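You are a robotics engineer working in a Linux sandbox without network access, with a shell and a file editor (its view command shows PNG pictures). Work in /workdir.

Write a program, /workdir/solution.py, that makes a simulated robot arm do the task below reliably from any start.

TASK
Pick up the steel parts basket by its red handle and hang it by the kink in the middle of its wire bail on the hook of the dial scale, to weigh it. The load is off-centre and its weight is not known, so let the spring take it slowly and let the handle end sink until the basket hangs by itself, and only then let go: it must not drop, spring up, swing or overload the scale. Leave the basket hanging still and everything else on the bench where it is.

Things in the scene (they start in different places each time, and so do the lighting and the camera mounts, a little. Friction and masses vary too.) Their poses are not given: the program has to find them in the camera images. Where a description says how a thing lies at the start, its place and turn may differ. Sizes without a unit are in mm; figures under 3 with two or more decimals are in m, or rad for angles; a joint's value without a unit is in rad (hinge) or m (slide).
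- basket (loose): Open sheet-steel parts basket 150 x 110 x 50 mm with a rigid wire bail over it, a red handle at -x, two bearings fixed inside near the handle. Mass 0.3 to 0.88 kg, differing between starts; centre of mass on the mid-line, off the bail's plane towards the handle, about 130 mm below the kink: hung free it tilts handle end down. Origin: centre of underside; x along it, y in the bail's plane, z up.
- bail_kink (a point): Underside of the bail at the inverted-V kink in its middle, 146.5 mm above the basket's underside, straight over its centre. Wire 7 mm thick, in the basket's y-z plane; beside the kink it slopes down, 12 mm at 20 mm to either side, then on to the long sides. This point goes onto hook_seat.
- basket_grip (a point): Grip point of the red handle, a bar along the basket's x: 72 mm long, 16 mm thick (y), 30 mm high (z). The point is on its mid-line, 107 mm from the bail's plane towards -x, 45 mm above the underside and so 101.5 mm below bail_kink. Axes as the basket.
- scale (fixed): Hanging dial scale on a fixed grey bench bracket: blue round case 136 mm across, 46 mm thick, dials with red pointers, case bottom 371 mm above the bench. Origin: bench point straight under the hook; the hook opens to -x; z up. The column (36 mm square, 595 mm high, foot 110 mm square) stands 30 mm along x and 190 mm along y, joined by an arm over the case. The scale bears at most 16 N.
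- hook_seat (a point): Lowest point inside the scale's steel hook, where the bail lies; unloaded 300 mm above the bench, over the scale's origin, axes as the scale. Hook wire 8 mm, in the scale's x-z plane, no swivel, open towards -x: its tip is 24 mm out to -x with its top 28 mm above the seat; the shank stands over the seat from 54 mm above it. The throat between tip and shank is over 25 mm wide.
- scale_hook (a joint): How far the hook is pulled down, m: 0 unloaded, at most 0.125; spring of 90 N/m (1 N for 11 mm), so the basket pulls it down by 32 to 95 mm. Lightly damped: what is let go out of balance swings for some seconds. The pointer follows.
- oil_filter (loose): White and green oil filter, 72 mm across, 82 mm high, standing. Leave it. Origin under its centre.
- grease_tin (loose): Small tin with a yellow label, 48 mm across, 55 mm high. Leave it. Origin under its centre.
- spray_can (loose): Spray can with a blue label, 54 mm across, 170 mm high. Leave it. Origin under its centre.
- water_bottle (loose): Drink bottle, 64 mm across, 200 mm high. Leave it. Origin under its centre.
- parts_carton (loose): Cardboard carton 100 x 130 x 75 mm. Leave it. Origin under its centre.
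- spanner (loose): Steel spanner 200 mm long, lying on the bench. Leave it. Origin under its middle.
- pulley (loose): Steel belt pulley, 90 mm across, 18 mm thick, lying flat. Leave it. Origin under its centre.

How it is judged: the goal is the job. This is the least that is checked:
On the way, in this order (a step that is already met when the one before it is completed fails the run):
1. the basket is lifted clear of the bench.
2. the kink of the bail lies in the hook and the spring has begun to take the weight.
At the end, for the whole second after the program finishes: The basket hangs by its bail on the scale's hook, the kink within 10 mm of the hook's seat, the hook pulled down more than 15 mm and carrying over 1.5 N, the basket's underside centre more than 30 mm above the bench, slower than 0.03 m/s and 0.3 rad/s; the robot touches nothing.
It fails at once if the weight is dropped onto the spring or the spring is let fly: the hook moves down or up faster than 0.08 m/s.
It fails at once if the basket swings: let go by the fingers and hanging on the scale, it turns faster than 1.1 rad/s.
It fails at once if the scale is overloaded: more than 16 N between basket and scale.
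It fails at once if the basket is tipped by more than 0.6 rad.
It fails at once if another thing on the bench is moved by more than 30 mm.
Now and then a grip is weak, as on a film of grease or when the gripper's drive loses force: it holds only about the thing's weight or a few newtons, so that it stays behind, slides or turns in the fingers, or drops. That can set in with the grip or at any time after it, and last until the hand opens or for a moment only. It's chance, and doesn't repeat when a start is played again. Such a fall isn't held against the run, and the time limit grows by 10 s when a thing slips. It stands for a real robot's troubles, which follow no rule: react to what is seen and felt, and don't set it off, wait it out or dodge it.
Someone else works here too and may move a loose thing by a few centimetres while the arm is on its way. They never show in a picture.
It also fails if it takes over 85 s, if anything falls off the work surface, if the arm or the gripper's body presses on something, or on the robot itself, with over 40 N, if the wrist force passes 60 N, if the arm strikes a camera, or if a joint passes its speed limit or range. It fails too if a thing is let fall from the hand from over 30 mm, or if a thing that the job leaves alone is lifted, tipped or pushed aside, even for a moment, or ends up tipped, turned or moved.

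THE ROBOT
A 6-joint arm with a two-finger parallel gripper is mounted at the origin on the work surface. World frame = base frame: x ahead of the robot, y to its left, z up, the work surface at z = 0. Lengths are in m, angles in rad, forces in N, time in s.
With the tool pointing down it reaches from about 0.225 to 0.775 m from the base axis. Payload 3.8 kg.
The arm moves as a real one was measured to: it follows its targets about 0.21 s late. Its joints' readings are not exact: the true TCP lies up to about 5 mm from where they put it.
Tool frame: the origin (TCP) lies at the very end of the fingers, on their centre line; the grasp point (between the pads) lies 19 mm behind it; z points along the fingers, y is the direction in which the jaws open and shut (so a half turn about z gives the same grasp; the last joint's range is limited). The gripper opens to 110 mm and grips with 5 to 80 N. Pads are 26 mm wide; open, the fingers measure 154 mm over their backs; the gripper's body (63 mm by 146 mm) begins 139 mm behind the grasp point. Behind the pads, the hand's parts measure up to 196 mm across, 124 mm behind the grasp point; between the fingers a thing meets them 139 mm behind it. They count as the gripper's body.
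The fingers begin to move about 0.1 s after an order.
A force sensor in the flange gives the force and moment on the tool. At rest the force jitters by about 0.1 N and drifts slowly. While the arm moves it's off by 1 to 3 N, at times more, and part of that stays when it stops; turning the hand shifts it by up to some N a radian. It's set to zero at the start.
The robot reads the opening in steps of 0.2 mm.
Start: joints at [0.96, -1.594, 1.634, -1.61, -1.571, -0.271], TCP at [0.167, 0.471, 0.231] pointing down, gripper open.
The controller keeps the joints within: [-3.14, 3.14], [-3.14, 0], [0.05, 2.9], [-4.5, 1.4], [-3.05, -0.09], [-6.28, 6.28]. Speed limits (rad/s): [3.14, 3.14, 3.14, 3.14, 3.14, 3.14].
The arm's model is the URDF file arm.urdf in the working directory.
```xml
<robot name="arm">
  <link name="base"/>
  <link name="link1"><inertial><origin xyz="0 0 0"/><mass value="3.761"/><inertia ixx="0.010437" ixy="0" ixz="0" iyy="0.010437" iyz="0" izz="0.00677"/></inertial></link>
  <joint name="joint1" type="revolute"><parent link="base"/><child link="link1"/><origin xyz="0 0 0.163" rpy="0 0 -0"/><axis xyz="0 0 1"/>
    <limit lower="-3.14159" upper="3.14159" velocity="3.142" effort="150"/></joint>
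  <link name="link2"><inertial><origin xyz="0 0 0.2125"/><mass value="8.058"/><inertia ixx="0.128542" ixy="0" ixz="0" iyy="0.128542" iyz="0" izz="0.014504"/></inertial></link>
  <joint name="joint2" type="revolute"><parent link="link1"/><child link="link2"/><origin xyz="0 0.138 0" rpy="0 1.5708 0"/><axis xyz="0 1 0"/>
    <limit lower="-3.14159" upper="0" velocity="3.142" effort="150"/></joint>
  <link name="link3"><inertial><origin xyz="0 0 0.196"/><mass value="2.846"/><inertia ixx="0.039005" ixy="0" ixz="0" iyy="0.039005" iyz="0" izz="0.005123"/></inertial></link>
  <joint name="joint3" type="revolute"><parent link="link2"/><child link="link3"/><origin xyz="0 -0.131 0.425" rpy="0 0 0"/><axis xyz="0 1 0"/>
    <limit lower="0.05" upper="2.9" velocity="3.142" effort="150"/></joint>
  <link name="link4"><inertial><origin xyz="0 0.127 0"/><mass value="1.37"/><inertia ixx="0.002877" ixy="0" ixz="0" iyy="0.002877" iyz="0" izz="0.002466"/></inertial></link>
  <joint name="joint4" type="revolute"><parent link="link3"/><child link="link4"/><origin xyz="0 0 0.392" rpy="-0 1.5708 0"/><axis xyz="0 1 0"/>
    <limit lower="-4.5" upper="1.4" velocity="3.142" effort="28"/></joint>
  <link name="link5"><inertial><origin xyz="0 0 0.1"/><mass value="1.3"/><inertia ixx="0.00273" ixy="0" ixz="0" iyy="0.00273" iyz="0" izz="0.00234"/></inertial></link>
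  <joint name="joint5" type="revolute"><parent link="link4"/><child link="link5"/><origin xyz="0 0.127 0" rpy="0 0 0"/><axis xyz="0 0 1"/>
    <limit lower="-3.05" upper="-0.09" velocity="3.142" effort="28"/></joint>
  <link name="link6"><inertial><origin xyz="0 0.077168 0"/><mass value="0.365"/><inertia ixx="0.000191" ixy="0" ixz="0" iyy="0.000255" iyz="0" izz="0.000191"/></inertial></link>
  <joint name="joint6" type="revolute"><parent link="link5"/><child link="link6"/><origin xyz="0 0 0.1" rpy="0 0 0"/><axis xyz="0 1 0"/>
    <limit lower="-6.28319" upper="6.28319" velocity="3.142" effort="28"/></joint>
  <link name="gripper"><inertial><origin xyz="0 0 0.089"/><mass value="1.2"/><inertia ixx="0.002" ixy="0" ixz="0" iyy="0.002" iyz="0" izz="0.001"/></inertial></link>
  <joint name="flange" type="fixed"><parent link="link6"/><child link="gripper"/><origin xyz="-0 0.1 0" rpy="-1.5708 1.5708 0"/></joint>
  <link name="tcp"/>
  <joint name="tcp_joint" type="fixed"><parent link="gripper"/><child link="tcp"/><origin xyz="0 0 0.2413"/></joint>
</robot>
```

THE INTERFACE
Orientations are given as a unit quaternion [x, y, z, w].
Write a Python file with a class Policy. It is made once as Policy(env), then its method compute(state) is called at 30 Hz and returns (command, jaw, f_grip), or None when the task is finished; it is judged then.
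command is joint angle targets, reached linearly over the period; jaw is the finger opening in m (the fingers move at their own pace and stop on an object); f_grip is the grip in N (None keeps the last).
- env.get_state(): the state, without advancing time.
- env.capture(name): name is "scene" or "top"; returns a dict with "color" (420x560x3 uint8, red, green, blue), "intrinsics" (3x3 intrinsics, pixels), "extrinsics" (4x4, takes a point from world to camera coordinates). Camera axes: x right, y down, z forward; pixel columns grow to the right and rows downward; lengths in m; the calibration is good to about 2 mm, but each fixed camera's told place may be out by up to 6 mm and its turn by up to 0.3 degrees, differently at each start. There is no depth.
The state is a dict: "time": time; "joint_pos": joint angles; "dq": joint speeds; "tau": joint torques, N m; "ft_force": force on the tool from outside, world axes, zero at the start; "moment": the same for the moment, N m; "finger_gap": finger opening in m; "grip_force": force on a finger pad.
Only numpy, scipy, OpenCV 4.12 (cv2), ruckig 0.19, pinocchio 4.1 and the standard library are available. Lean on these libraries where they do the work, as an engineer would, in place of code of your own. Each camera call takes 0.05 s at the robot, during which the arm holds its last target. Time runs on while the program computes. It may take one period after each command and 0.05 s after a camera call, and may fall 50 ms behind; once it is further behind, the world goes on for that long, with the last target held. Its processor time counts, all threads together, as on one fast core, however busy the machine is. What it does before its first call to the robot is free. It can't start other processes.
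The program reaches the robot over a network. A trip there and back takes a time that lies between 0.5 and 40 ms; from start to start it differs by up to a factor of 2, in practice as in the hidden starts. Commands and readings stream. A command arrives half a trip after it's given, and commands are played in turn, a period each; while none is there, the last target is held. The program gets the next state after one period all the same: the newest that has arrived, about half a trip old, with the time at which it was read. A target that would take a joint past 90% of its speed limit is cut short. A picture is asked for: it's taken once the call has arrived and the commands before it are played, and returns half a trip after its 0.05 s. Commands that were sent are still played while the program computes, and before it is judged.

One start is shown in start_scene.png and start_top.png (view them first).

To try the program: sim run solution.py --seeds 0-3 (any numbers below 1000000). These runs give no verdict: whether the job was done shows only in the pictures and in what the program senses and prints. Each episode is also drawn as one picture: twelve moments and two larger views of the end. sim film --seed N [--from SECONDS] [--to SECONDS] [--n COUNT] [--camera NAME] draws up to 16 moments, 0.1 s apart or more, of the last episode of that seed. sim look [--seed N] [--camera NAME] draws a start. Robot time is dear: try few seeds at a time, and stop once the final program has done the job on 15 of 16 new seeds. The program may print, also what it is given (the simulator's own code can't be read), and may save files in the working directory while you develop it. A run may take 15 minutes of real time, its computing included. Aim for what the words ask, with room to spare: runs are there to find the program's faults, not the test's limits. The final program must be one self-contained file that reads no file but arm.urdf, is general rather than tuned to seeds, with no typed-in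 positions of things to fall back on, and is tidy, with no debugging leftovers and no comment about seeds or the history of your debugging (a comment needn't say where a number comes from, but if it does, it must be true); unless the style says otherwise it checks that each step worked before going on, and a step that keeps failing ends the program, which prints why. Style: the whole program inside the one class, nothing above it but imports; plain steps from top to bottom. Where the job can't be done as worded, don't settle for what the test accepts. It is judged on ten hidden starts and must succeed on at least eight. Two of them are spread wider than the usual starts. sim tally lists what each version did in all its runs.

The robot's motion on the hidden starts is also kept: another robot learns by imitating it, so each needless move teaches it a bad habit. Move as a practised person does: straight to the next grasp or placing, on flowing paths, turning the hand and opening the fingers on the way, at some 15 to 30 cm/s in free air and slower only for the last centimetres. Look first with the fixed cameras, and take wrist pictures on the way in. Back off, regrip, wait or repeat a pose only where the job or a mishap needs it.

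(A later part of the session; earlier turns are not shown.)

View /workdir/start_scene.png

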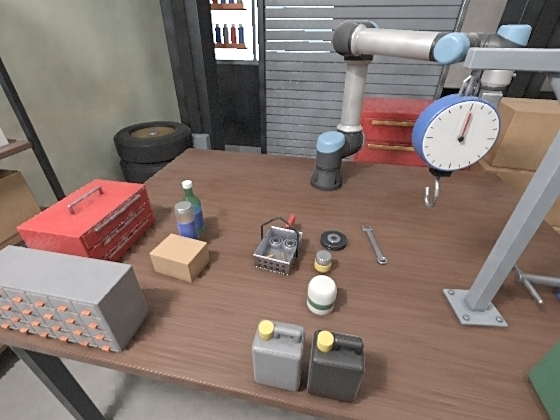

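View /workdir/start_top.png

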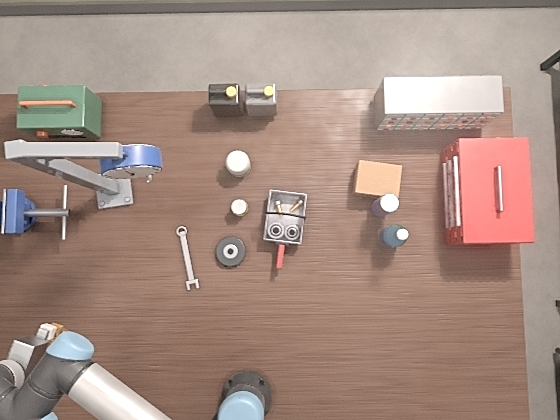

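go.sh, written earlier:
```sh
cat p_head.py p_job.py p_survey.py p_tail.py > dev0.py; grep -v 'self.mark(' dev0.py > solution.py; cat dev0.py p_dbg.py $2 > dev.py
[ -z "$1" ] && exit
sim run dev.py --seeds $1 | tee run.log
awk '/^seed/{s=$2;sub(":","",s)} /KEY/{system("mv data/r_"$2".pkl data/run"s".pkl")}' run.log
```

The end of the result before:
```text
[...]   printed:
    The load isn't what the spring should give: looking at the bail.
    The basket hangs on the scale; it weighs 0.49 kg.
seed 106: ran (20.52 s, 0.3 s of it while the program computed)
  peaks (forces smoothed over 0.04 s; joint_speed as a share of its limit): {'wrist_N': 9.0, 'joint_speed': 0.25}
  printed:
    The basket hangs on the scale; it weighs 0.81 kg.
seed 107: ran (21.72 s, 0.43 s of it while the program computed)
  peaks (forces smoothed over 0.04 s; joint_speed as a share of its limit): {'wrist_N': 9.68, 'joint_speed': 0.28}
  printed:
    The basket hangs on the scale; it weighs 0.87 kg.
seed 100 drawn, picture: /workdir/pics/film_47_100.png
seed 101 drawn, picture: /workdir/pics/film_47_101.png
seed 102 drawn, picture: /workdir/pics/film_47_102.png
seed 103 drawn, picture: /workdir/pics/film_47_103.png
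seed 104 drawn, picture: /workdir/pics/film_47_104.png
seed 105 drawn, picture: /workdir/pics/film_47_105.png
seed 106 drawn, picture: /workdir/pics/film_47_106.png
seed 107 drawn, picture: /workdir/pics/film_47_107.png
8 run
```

```bash
cd /workdir; sim film --seed 105 --from 9.8 --to 14.3 --n 16; sim film --seed 102 --from 5 --to 9.4 --n 12; ls -t pics | head -2; cp $(ls -t pics/part*105.png|head -1) pics/a.png; cp $(ls -t pics/part*102.png|head -1) pics/b.png
```

View /workdir/pics/a.png

View /workdir/pics/b.png

```text
picture: /workdir/pics/part_1_105.png
picture: /workdir/pics/part_2_102.png
part_2_102.png
part_1_105.png
```

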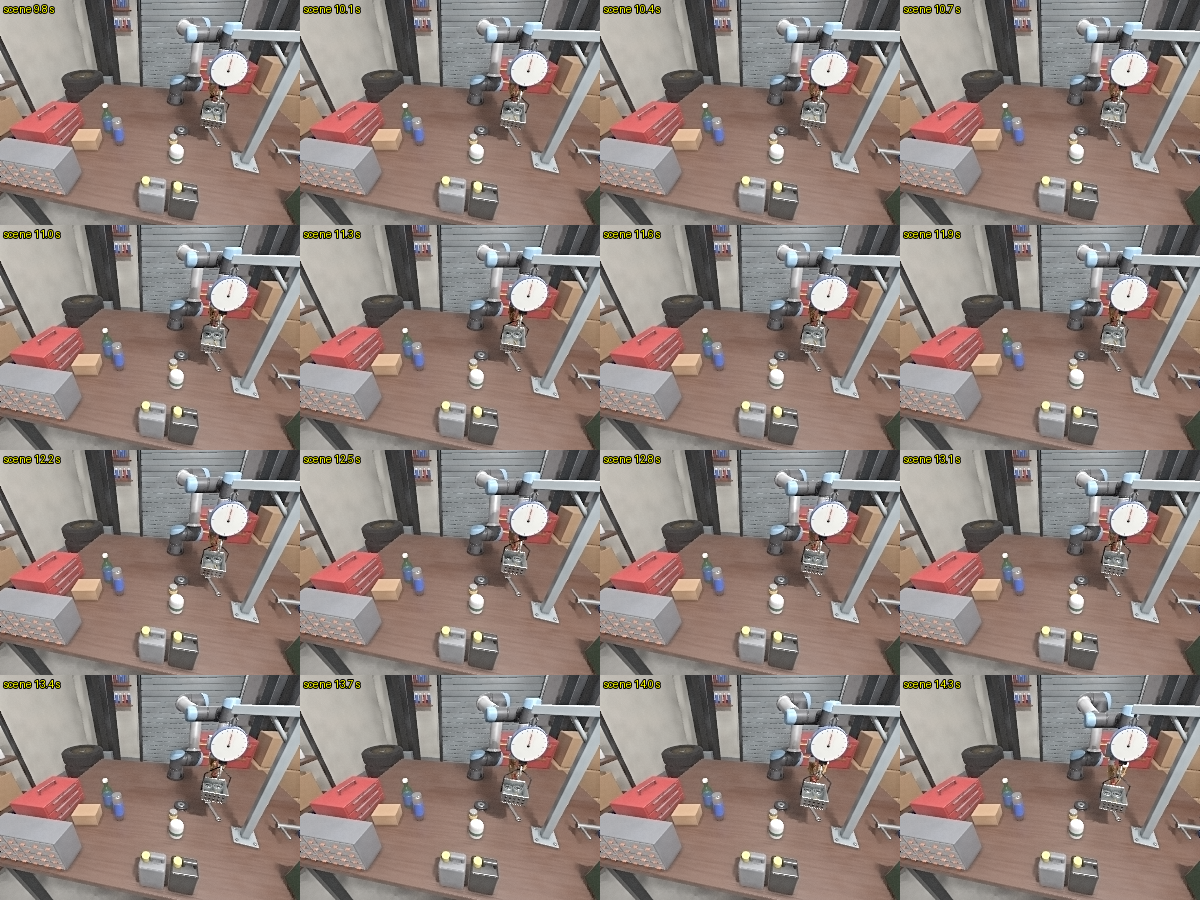

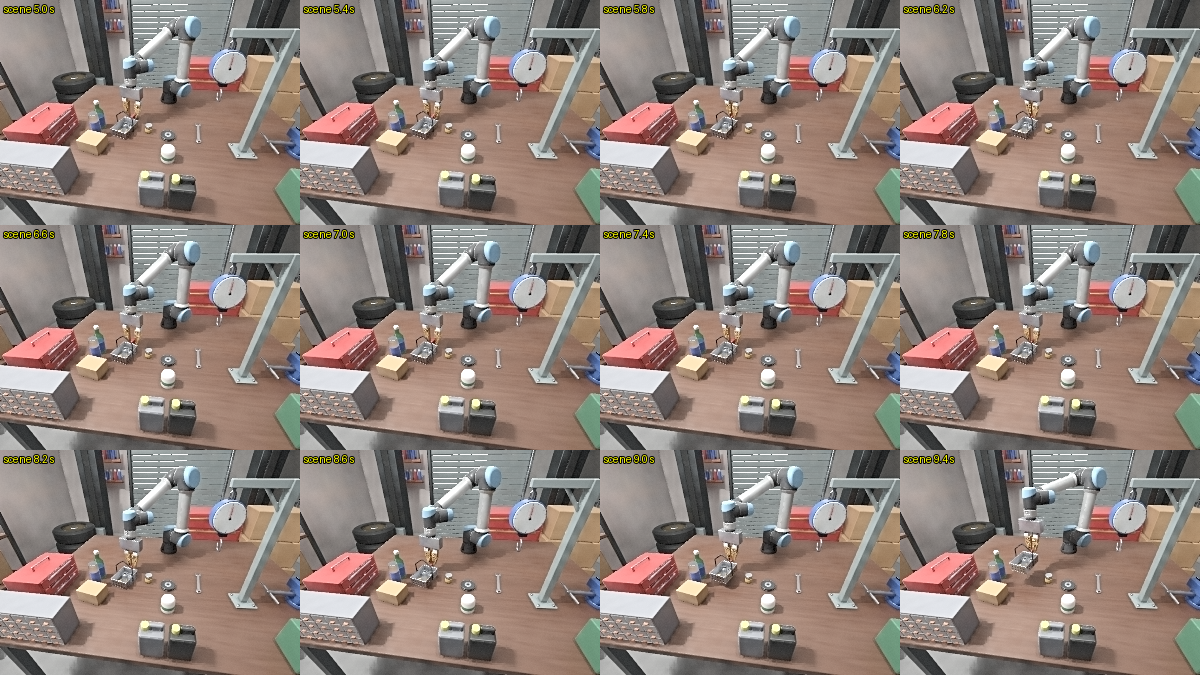

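```bash
cd /workdir; md5sum solution.py; for s in 102 105; do bash go.sh $s | grep -v -e ' share 0' -e KEY; done; md5sum solution.py; sim run solution.py --seeds 108-115
```

```text
1ad4add58258767dbf0076fd98feb7cb  solution.py
seed 102: ran (20.89 s, 0.38 s of it while the program computed)
  peaks (forces smoothed over 0.04 s; joint_speed as a share of its limit): {'wrist_N': 8.59, 'joint_speed': 0.31}; upsets: ['basket was moved 26 mm at 3.3 s']
  printed:
    3.85 relook [-0.0009 -0.0009 -0.0086] 0.39
    3.85 found [-0.0244  0.0081 -0.0023] 0.72
    5.09 relook [-0.     -0.      0.0027] 0.82
    5.09 close
    5.72 lift
    9.12 gate
    9.65 inhand [-0.0011  0.002  -0.0002 -0.0016 -0.0089  0.001 ] 0.66
    9.65 weighed 7.48 -0.183
    15.97 bal [-0.6694 -0.2054 -0.0193 -0.0122  0.0076 -0.0004] -0.0002 0.008 [-0.     -0.      0.2183 -0.     -0.1825 -0.    ]
    15.97 release
    17.73 away
    18.83 hang [-0.0012 -0.0009  0.2184 -0.0018 -0.1887 -0.0019]
    19.05 hang [-0.0012 -0.0008  0.2183 -0.0006 -0.188  -0.0018]
    19.27 hang [-0.0012 -0.0009  0.2183 -0.0011 -0.1885 -0.0017]
    19.48 hang [-0.0012 -0.0009  0.2183 -0.0008 -0.1884 -0.0017]
    19.48 empty [-0.1412 -0.0673  0.0128  0.0098 -0.014   0.0114]
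    The basket hangs on the scale; it weighs 0.76 kg.
seed 102 drawn, picture: /workdir/pics/film_48_102.png
1 run
seed 105: ran (21.27 s, 0.44 s of it while the program computed)
  peaks (forces smoothed over 0.04 s; joint_speed as a share of its limit): {'wrist_N': 5.78, 'joint_speed': 0.34}; upsets: ['basket was moved 29 mm at 3.3 s']
  printed:
    3.72 relook [ 0.0019  0.0058 -0.0412] 0.17
    3.72 found [0.0223 0.0192 0.0007] 0.74
    4.99 relook [0.0003 0.0001 0.0013] 0.8
    4.99 close
    5.62 lift
    8.86 gate
    9.39 inhand [-0.004  -0.0005 -0.0005 -0.0069  0.0012 -0.0014] 0.77
    9.39 weighed 4.83 -0.218
    14.94 bal [-0.8053  0.3199  0.1215  0.0171  0.0323  0.0041] 0.0014 0.051 [-0.      0.0001  0.2478  0.0001 -0.2182  0.0001]
    16.18 bal [-0.1266 -0.0597 -0.005   0.0191 -0.0016  0.0041] -0.0001 -0.003 [-0.      0.0001  0.2491  0.0001 -0.1719  0.0001]
    16.18 release
    18.11 away
    19.21 hang [-0.0003  0.0003  0.2481 -0.0038 -0.1889  0.001 ]
    19.43 hang [-0.0002  0.0002  0.2481 -0.0035 -0.1876  0.001 ]
    19.64 hang [-0.0002  0.0002  0.2481 -0.0038 -0.1875  0.001 ]
    19.86 hang [-0.0002  0.0002  0.2481 -0.0039 -0.1877  0.0009]
    19.86 empty [-0.1242 -0.0736  0.0654  0.0132  0.0151  0.0013]
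    The basket hangs on the scale; it weighs 0.49 kg.
seed 105 drawn, picture: /workdir/pics/film_49_105.png
1 run
1ad4add58258767dbf0076fd98feb7cb  solution.py
seed 108: ran (22.04 s, 0.46 s of it while the program computed)
  peaks (forces smoothed over 0.04 s; joint_speed as a share of its limit): {'wrist_N': 9.52, 'joint_speed': 0.29}; upsets: ['basket was moved 27 mm at 3.6 s']
  printed:
    The basket hangs on the scale; it weighs 0.84 kg.
seed 109: ran (21.12 s, 0.41 s of it while the program computed)
  peaks (forces smoothed over 0.04 s; joint_speed as a share of its limit): {'wrist_N': 4.25, 'joint_speed': 0.26}
  printed:
    The basket hangs on the scale; it weighs 0.34 kg.
seed 110: ran (19.21 s, 0.4 s of it while the program computed)
  peaks (forces smoothed over 0.04 s; joint_speed as a share of its limit): {'wrist_N': 5.82, 'joint_speed': 0.31}
  printed:
    The basket hangs on the scale; it weighs 0.49 kg.
seed 111: ran (19.87 s, 0.3 s of it while the program computed)
  peaks (forces smoothed over 0.04 s; joint_speed as a share of its limit): {'wrist_N': 4.5, 'joint_speed': 0.28}
  printed:
    The basket hangs on the scale; it weighs 0.36 kg.
seed 112: ran (19.21 s, 0.47 s of it while the program computed)
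  peaks (forces smoothed over 0.04 s; joint_speed as a share of its limit): {'wrist_N': 4.31, 'joint_speed': 0.22}
  printed:
    The basket hangs on the scale; it weighs 0.35 kg.
seed 113: ran (19.29 s, 0.61 s of it while the program computed)
  peaks (forces smoothed over 0.04 s; joint_speed as a share of its limit): {'wrist_N': 8.61, 'joint_speed': 0.24}
  printed:
    The basket hangs on the scale; it weighs 0.77 kg.
seed 114: ran (18.57 s, 0.44 s of it while the program computed)
  peaks (forces smoothed over 0.04 s; joint_speed as a share of its limit): {'wrist_N': 3.95, 'joint_speed': 0.29}
  printed:
    The basket hangs on the scale; it weighs 0.31 kg.
seed 115: ran (21.44 s, 0.73 s of it while the program computed)
  peaks (forces smoothed over 0.04 s; joint_speed as a share of its limit): {'wrist_N': 7.31, 'joint_speed': 0.3}
  printed:
    The basket hangs on the scale; it weighs 0.46 kg.
seed 108 drawn, picture: /workdir/pics/film_57_108.png
seed 109 drawn, picture: /workdir/pics/film_57_109.png
seed 110 drawn, picture: /workdir/pics/film_57_110.png
seed 111 drawn, picture: /workdir/pics/film_57_111.png
seed 112 drawn, picture: /workdir/pics/film_57_112.png
seed 113 drawn, picture: /workdir/pics/film_57_113.png
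seed 114 drawn, picture: /workdir/pics/film_57_114.png
seed 115 drawn, picture: /workdir/pics/film_57_115.png
8 run
```

```bash
cd /workdir; python3 - <<'E'
import cv2,numpy as np
I=[]
for s in range(100,116):
    f=cv2.imread(f'pics/film_{47 if s<108 else 57}_{s}.png');I.append(np.hstack([cv2.resize(f[:225,:300],(400,300))[:,60:],cv2.resize(f[675:,600:],(400,300),interpolation=cv2.INTER_AREA)[:,60:]]))
I+=[I[0]*0]*2
cv2.imwrite('pics/ends.png',np.vstack([np.hstack(I[k:k+3]) for k in range(0,18,3)]))
E
sim tally | tail -8; grep -n -i -e seed -e pickle -e 'open(' solution.py; wc -l solution.py
```

View /workdir/pics/ends.png

```text
version 14, dev.py: 1 runs, on seeds 14; peak wrist force 9 N, highest fall 18 mm, largest shift of a thing to be left alone 4 mm
version 15, dev.py: 1 runs, on seeds 17; peak wrist force 7 N, highest fall 0 mm, largest shift of a thing to be left alone 0 mm
version 16, dev.py: 1 runs, on seeds 18; peak wrist force 43 N, highest fall 0 mm, largest shift of a thing to be left alone 0 mm
version 17, dev.py: 1 runs, on seeds 19; peak wrist force 6 N, highest fall 3 mm, largest shift of a thing to be left alone 0 mm
version 18, dev.py: 1 runs, on seeds 18; peak wrist force 16 N, highest fall 0 mm, largest shift of a thing to be left alone 0 mm
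version 19, dev.py: 1 runs, on seeds 20; peak wrist force 8 N, highest fall 0 mm, largest shift of a thing to be left alone 0 mm
version 20, solution.py as it stands: 16 runs, on seeds 100-115; peak wrist force 10 N, highest fall 0 mm, largest shift of a thing to be left alone 5 mm
version 21, dev.py: 2 runs, on seeds 102,105; peak wrist force 9 N, highest fall 0 mm, largest shift of a thing to be left alone 0 mm
792 solution.py
```

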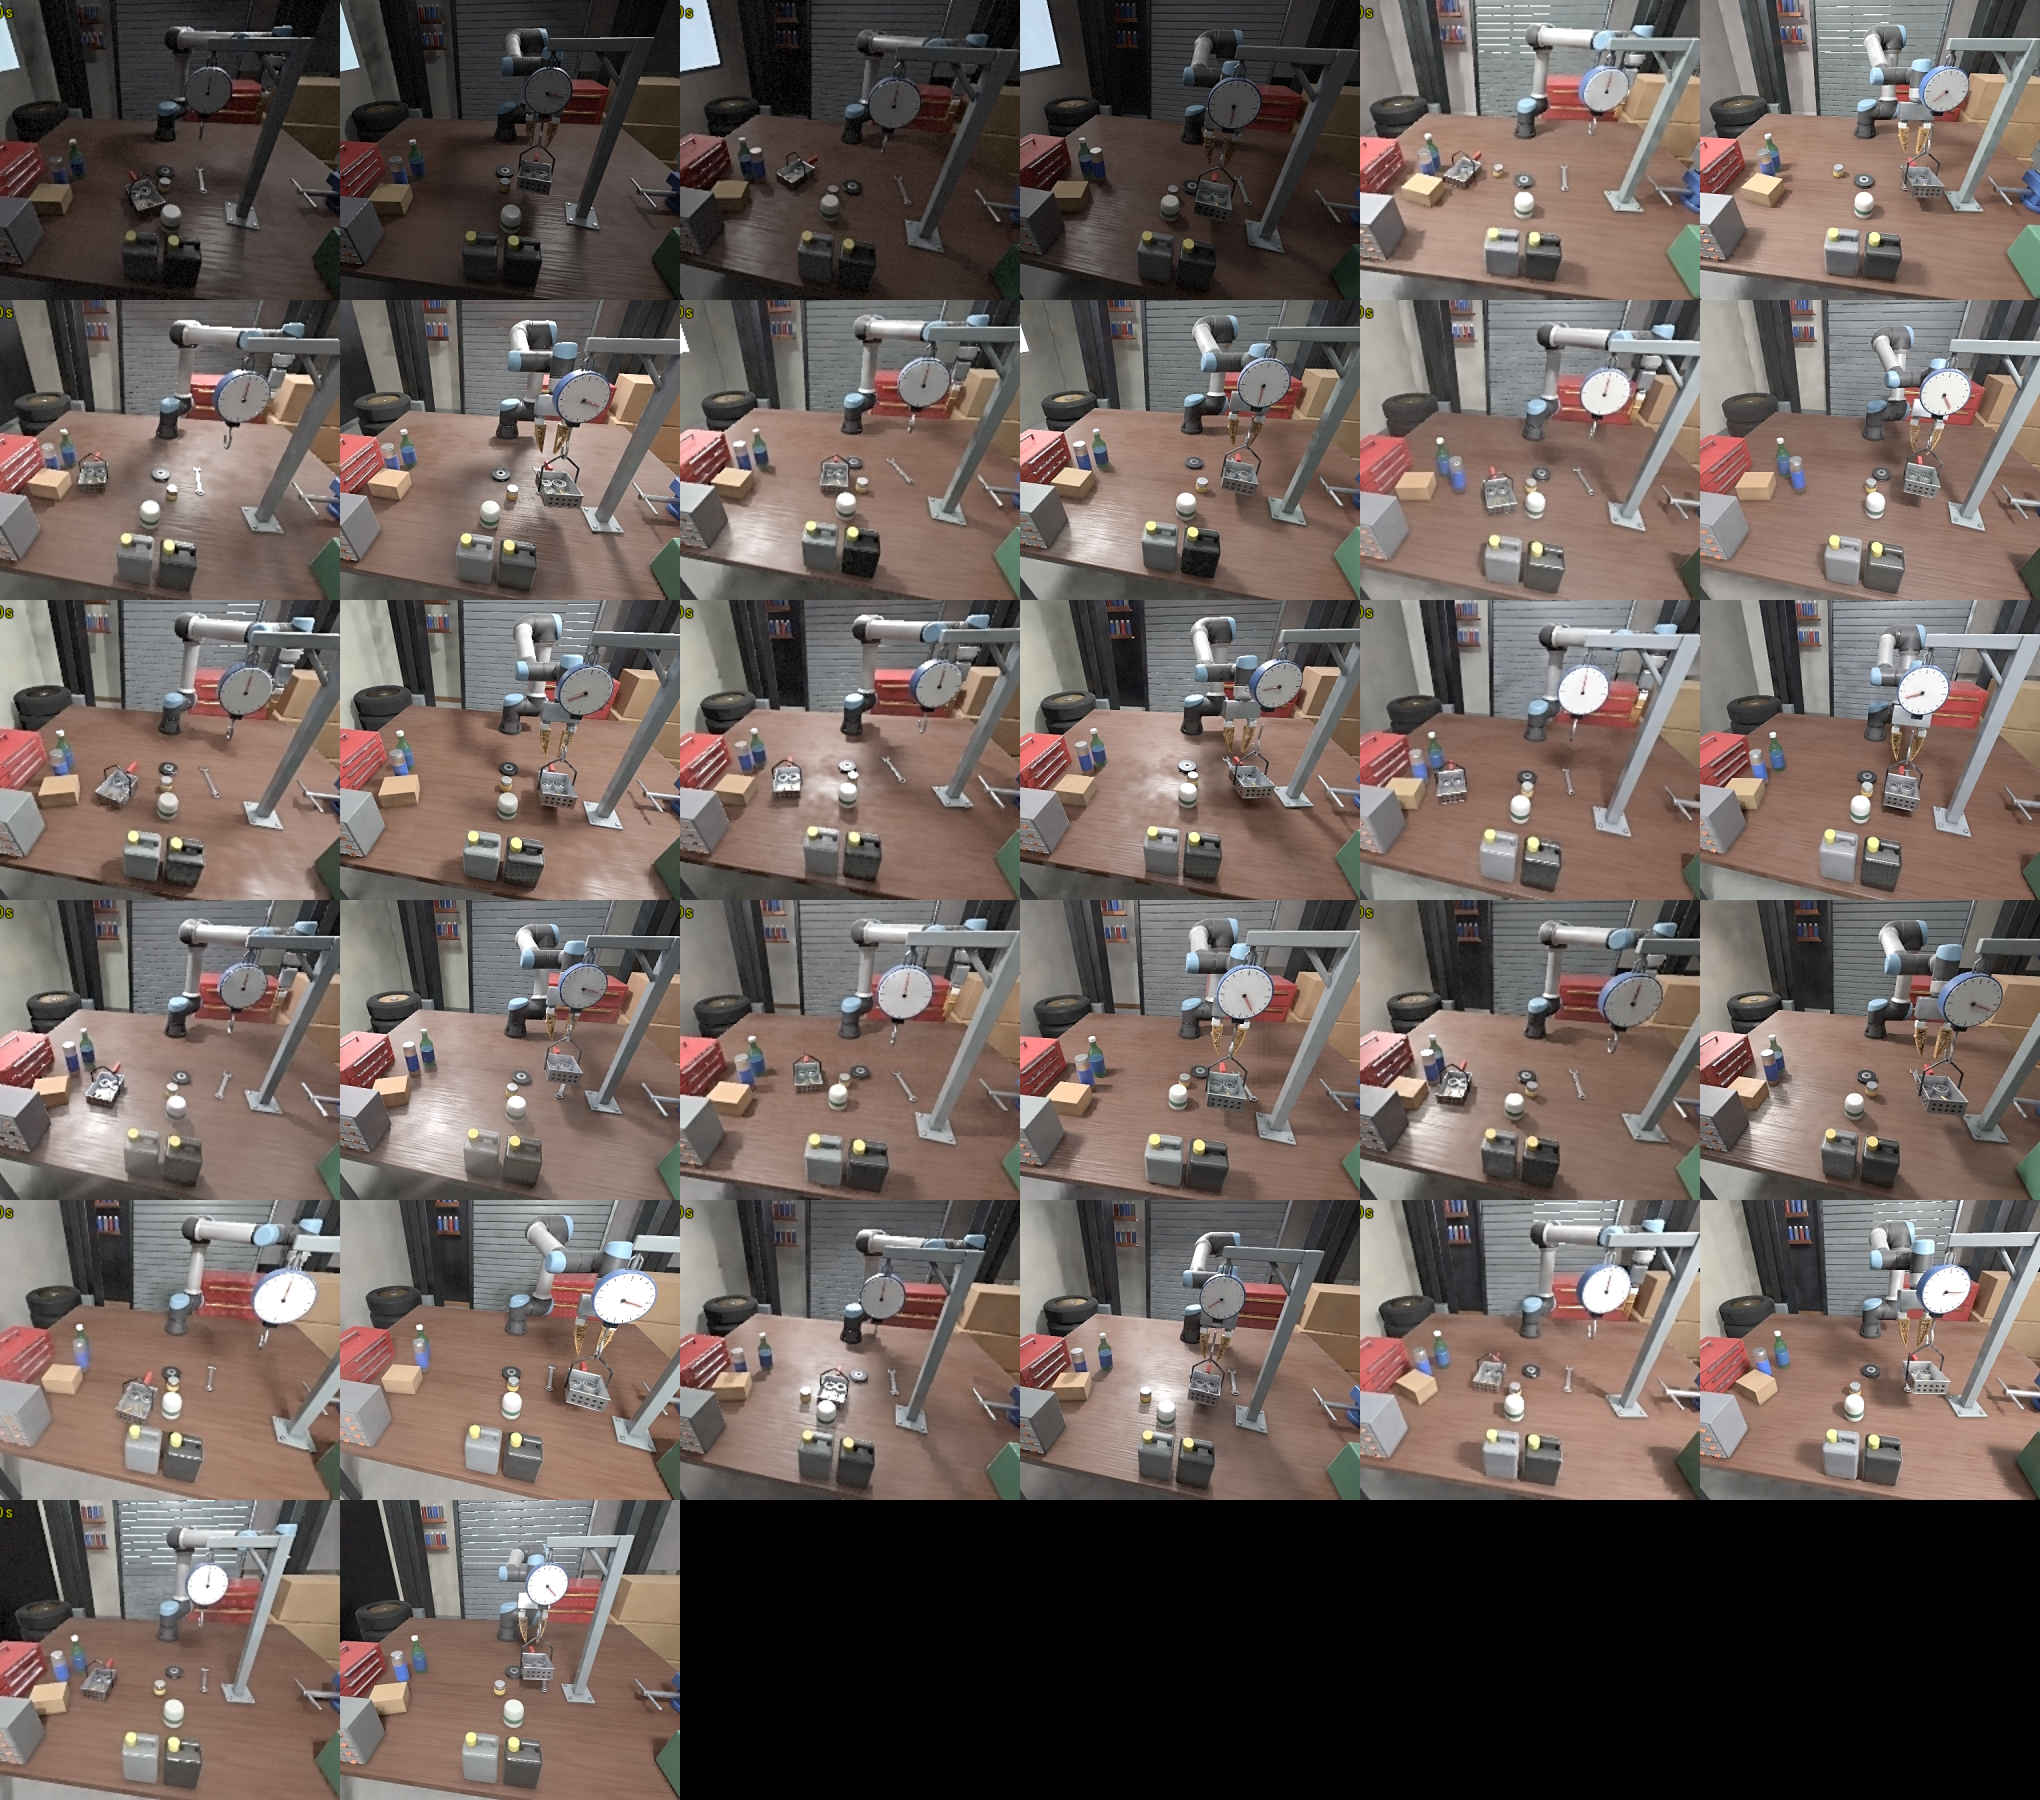

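```bash
cd /workdir; sim tally | head -14; for s in $(seq 100 115); do cp $(sim film --seed $s --from 0 --to 18 --n 2 --camera top | awk '{print $2}') pics/se_$s.png; done; python3 - <<'E'
import cv2,numpy as np
I=[]
for s in range(100,116):
    f=cv2.imread(f'pics/se_{s}.png');I.append(f)
print(f.shape)
E
```

View /workdir/pics/se_113.png

```text
versions 1-9: 29 runs
version 10, dev.py: 1 runs, on seeds 15; peak wrist force 5 N, highest fall 0 mm, largest shift of a thing to be left alone 0 mm
version 11, dev.py: 1 runs, on seeds 14; peak wrist force 9 N, highest fall 0 mm, largest shift of a thing to be left alone 4 mm
version 12, dev.py: 1 runs, on seeds 16; peak wrist force 18 N, highest fall 0 mm, largest shift of a thing to be left alone 0 mm
version 13, dev.py: 1 runs, on seeds 17; peak wrist force 7 N, highest fall 0 mm, largest shift of a thing to be left alone 0 mm
version 14, dev.py: 1 runs, on seeds 14; peak wrist force 9 N, highest fall 18 mm, largest shift of a thing to be left alone 4 mm
version 15, dev.py: 1 runs, on seeds 17; peak wrist force 7 N, highest fall 0 mm, largest shift of a thing to be left alone 0 mm
version 16, dev.py: 1 runs, on seeds 18; peak wrist force 43 N, highest fall 0 mm, largest shift of a thing to be left alone 0 mm
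version 17, dev.py: 1 runs, on seeds 19; peak wrist force 6 N, highest fall 3 mm, largest shift of a thing to be left alone 0 mm
version 18, dev.py: 1 runs, on seeds 18; peak wrist force 16 N, highest fall 0 mm, largest shift of a thing to be left alone 0 mm
version 19, dev.py: 1 runs, on seeds 20; peak wrist force 8 N, highest fall 0 mm, largest shift of a thing to be left alone 0 mm
version 20, solution.py as it stands: 16 runs, on seeds 100-115; peak wrist force 10 N, highest fall 0 mm, largest shift of a thing to be left alone 5 mm
version 21, dev.py: 2 runs, on seeds 102,105; peak wrist force 9 N, highest fall 0 mm, largest shift of a thing to be left alone 0 mm
(450, 1200, 3)
```

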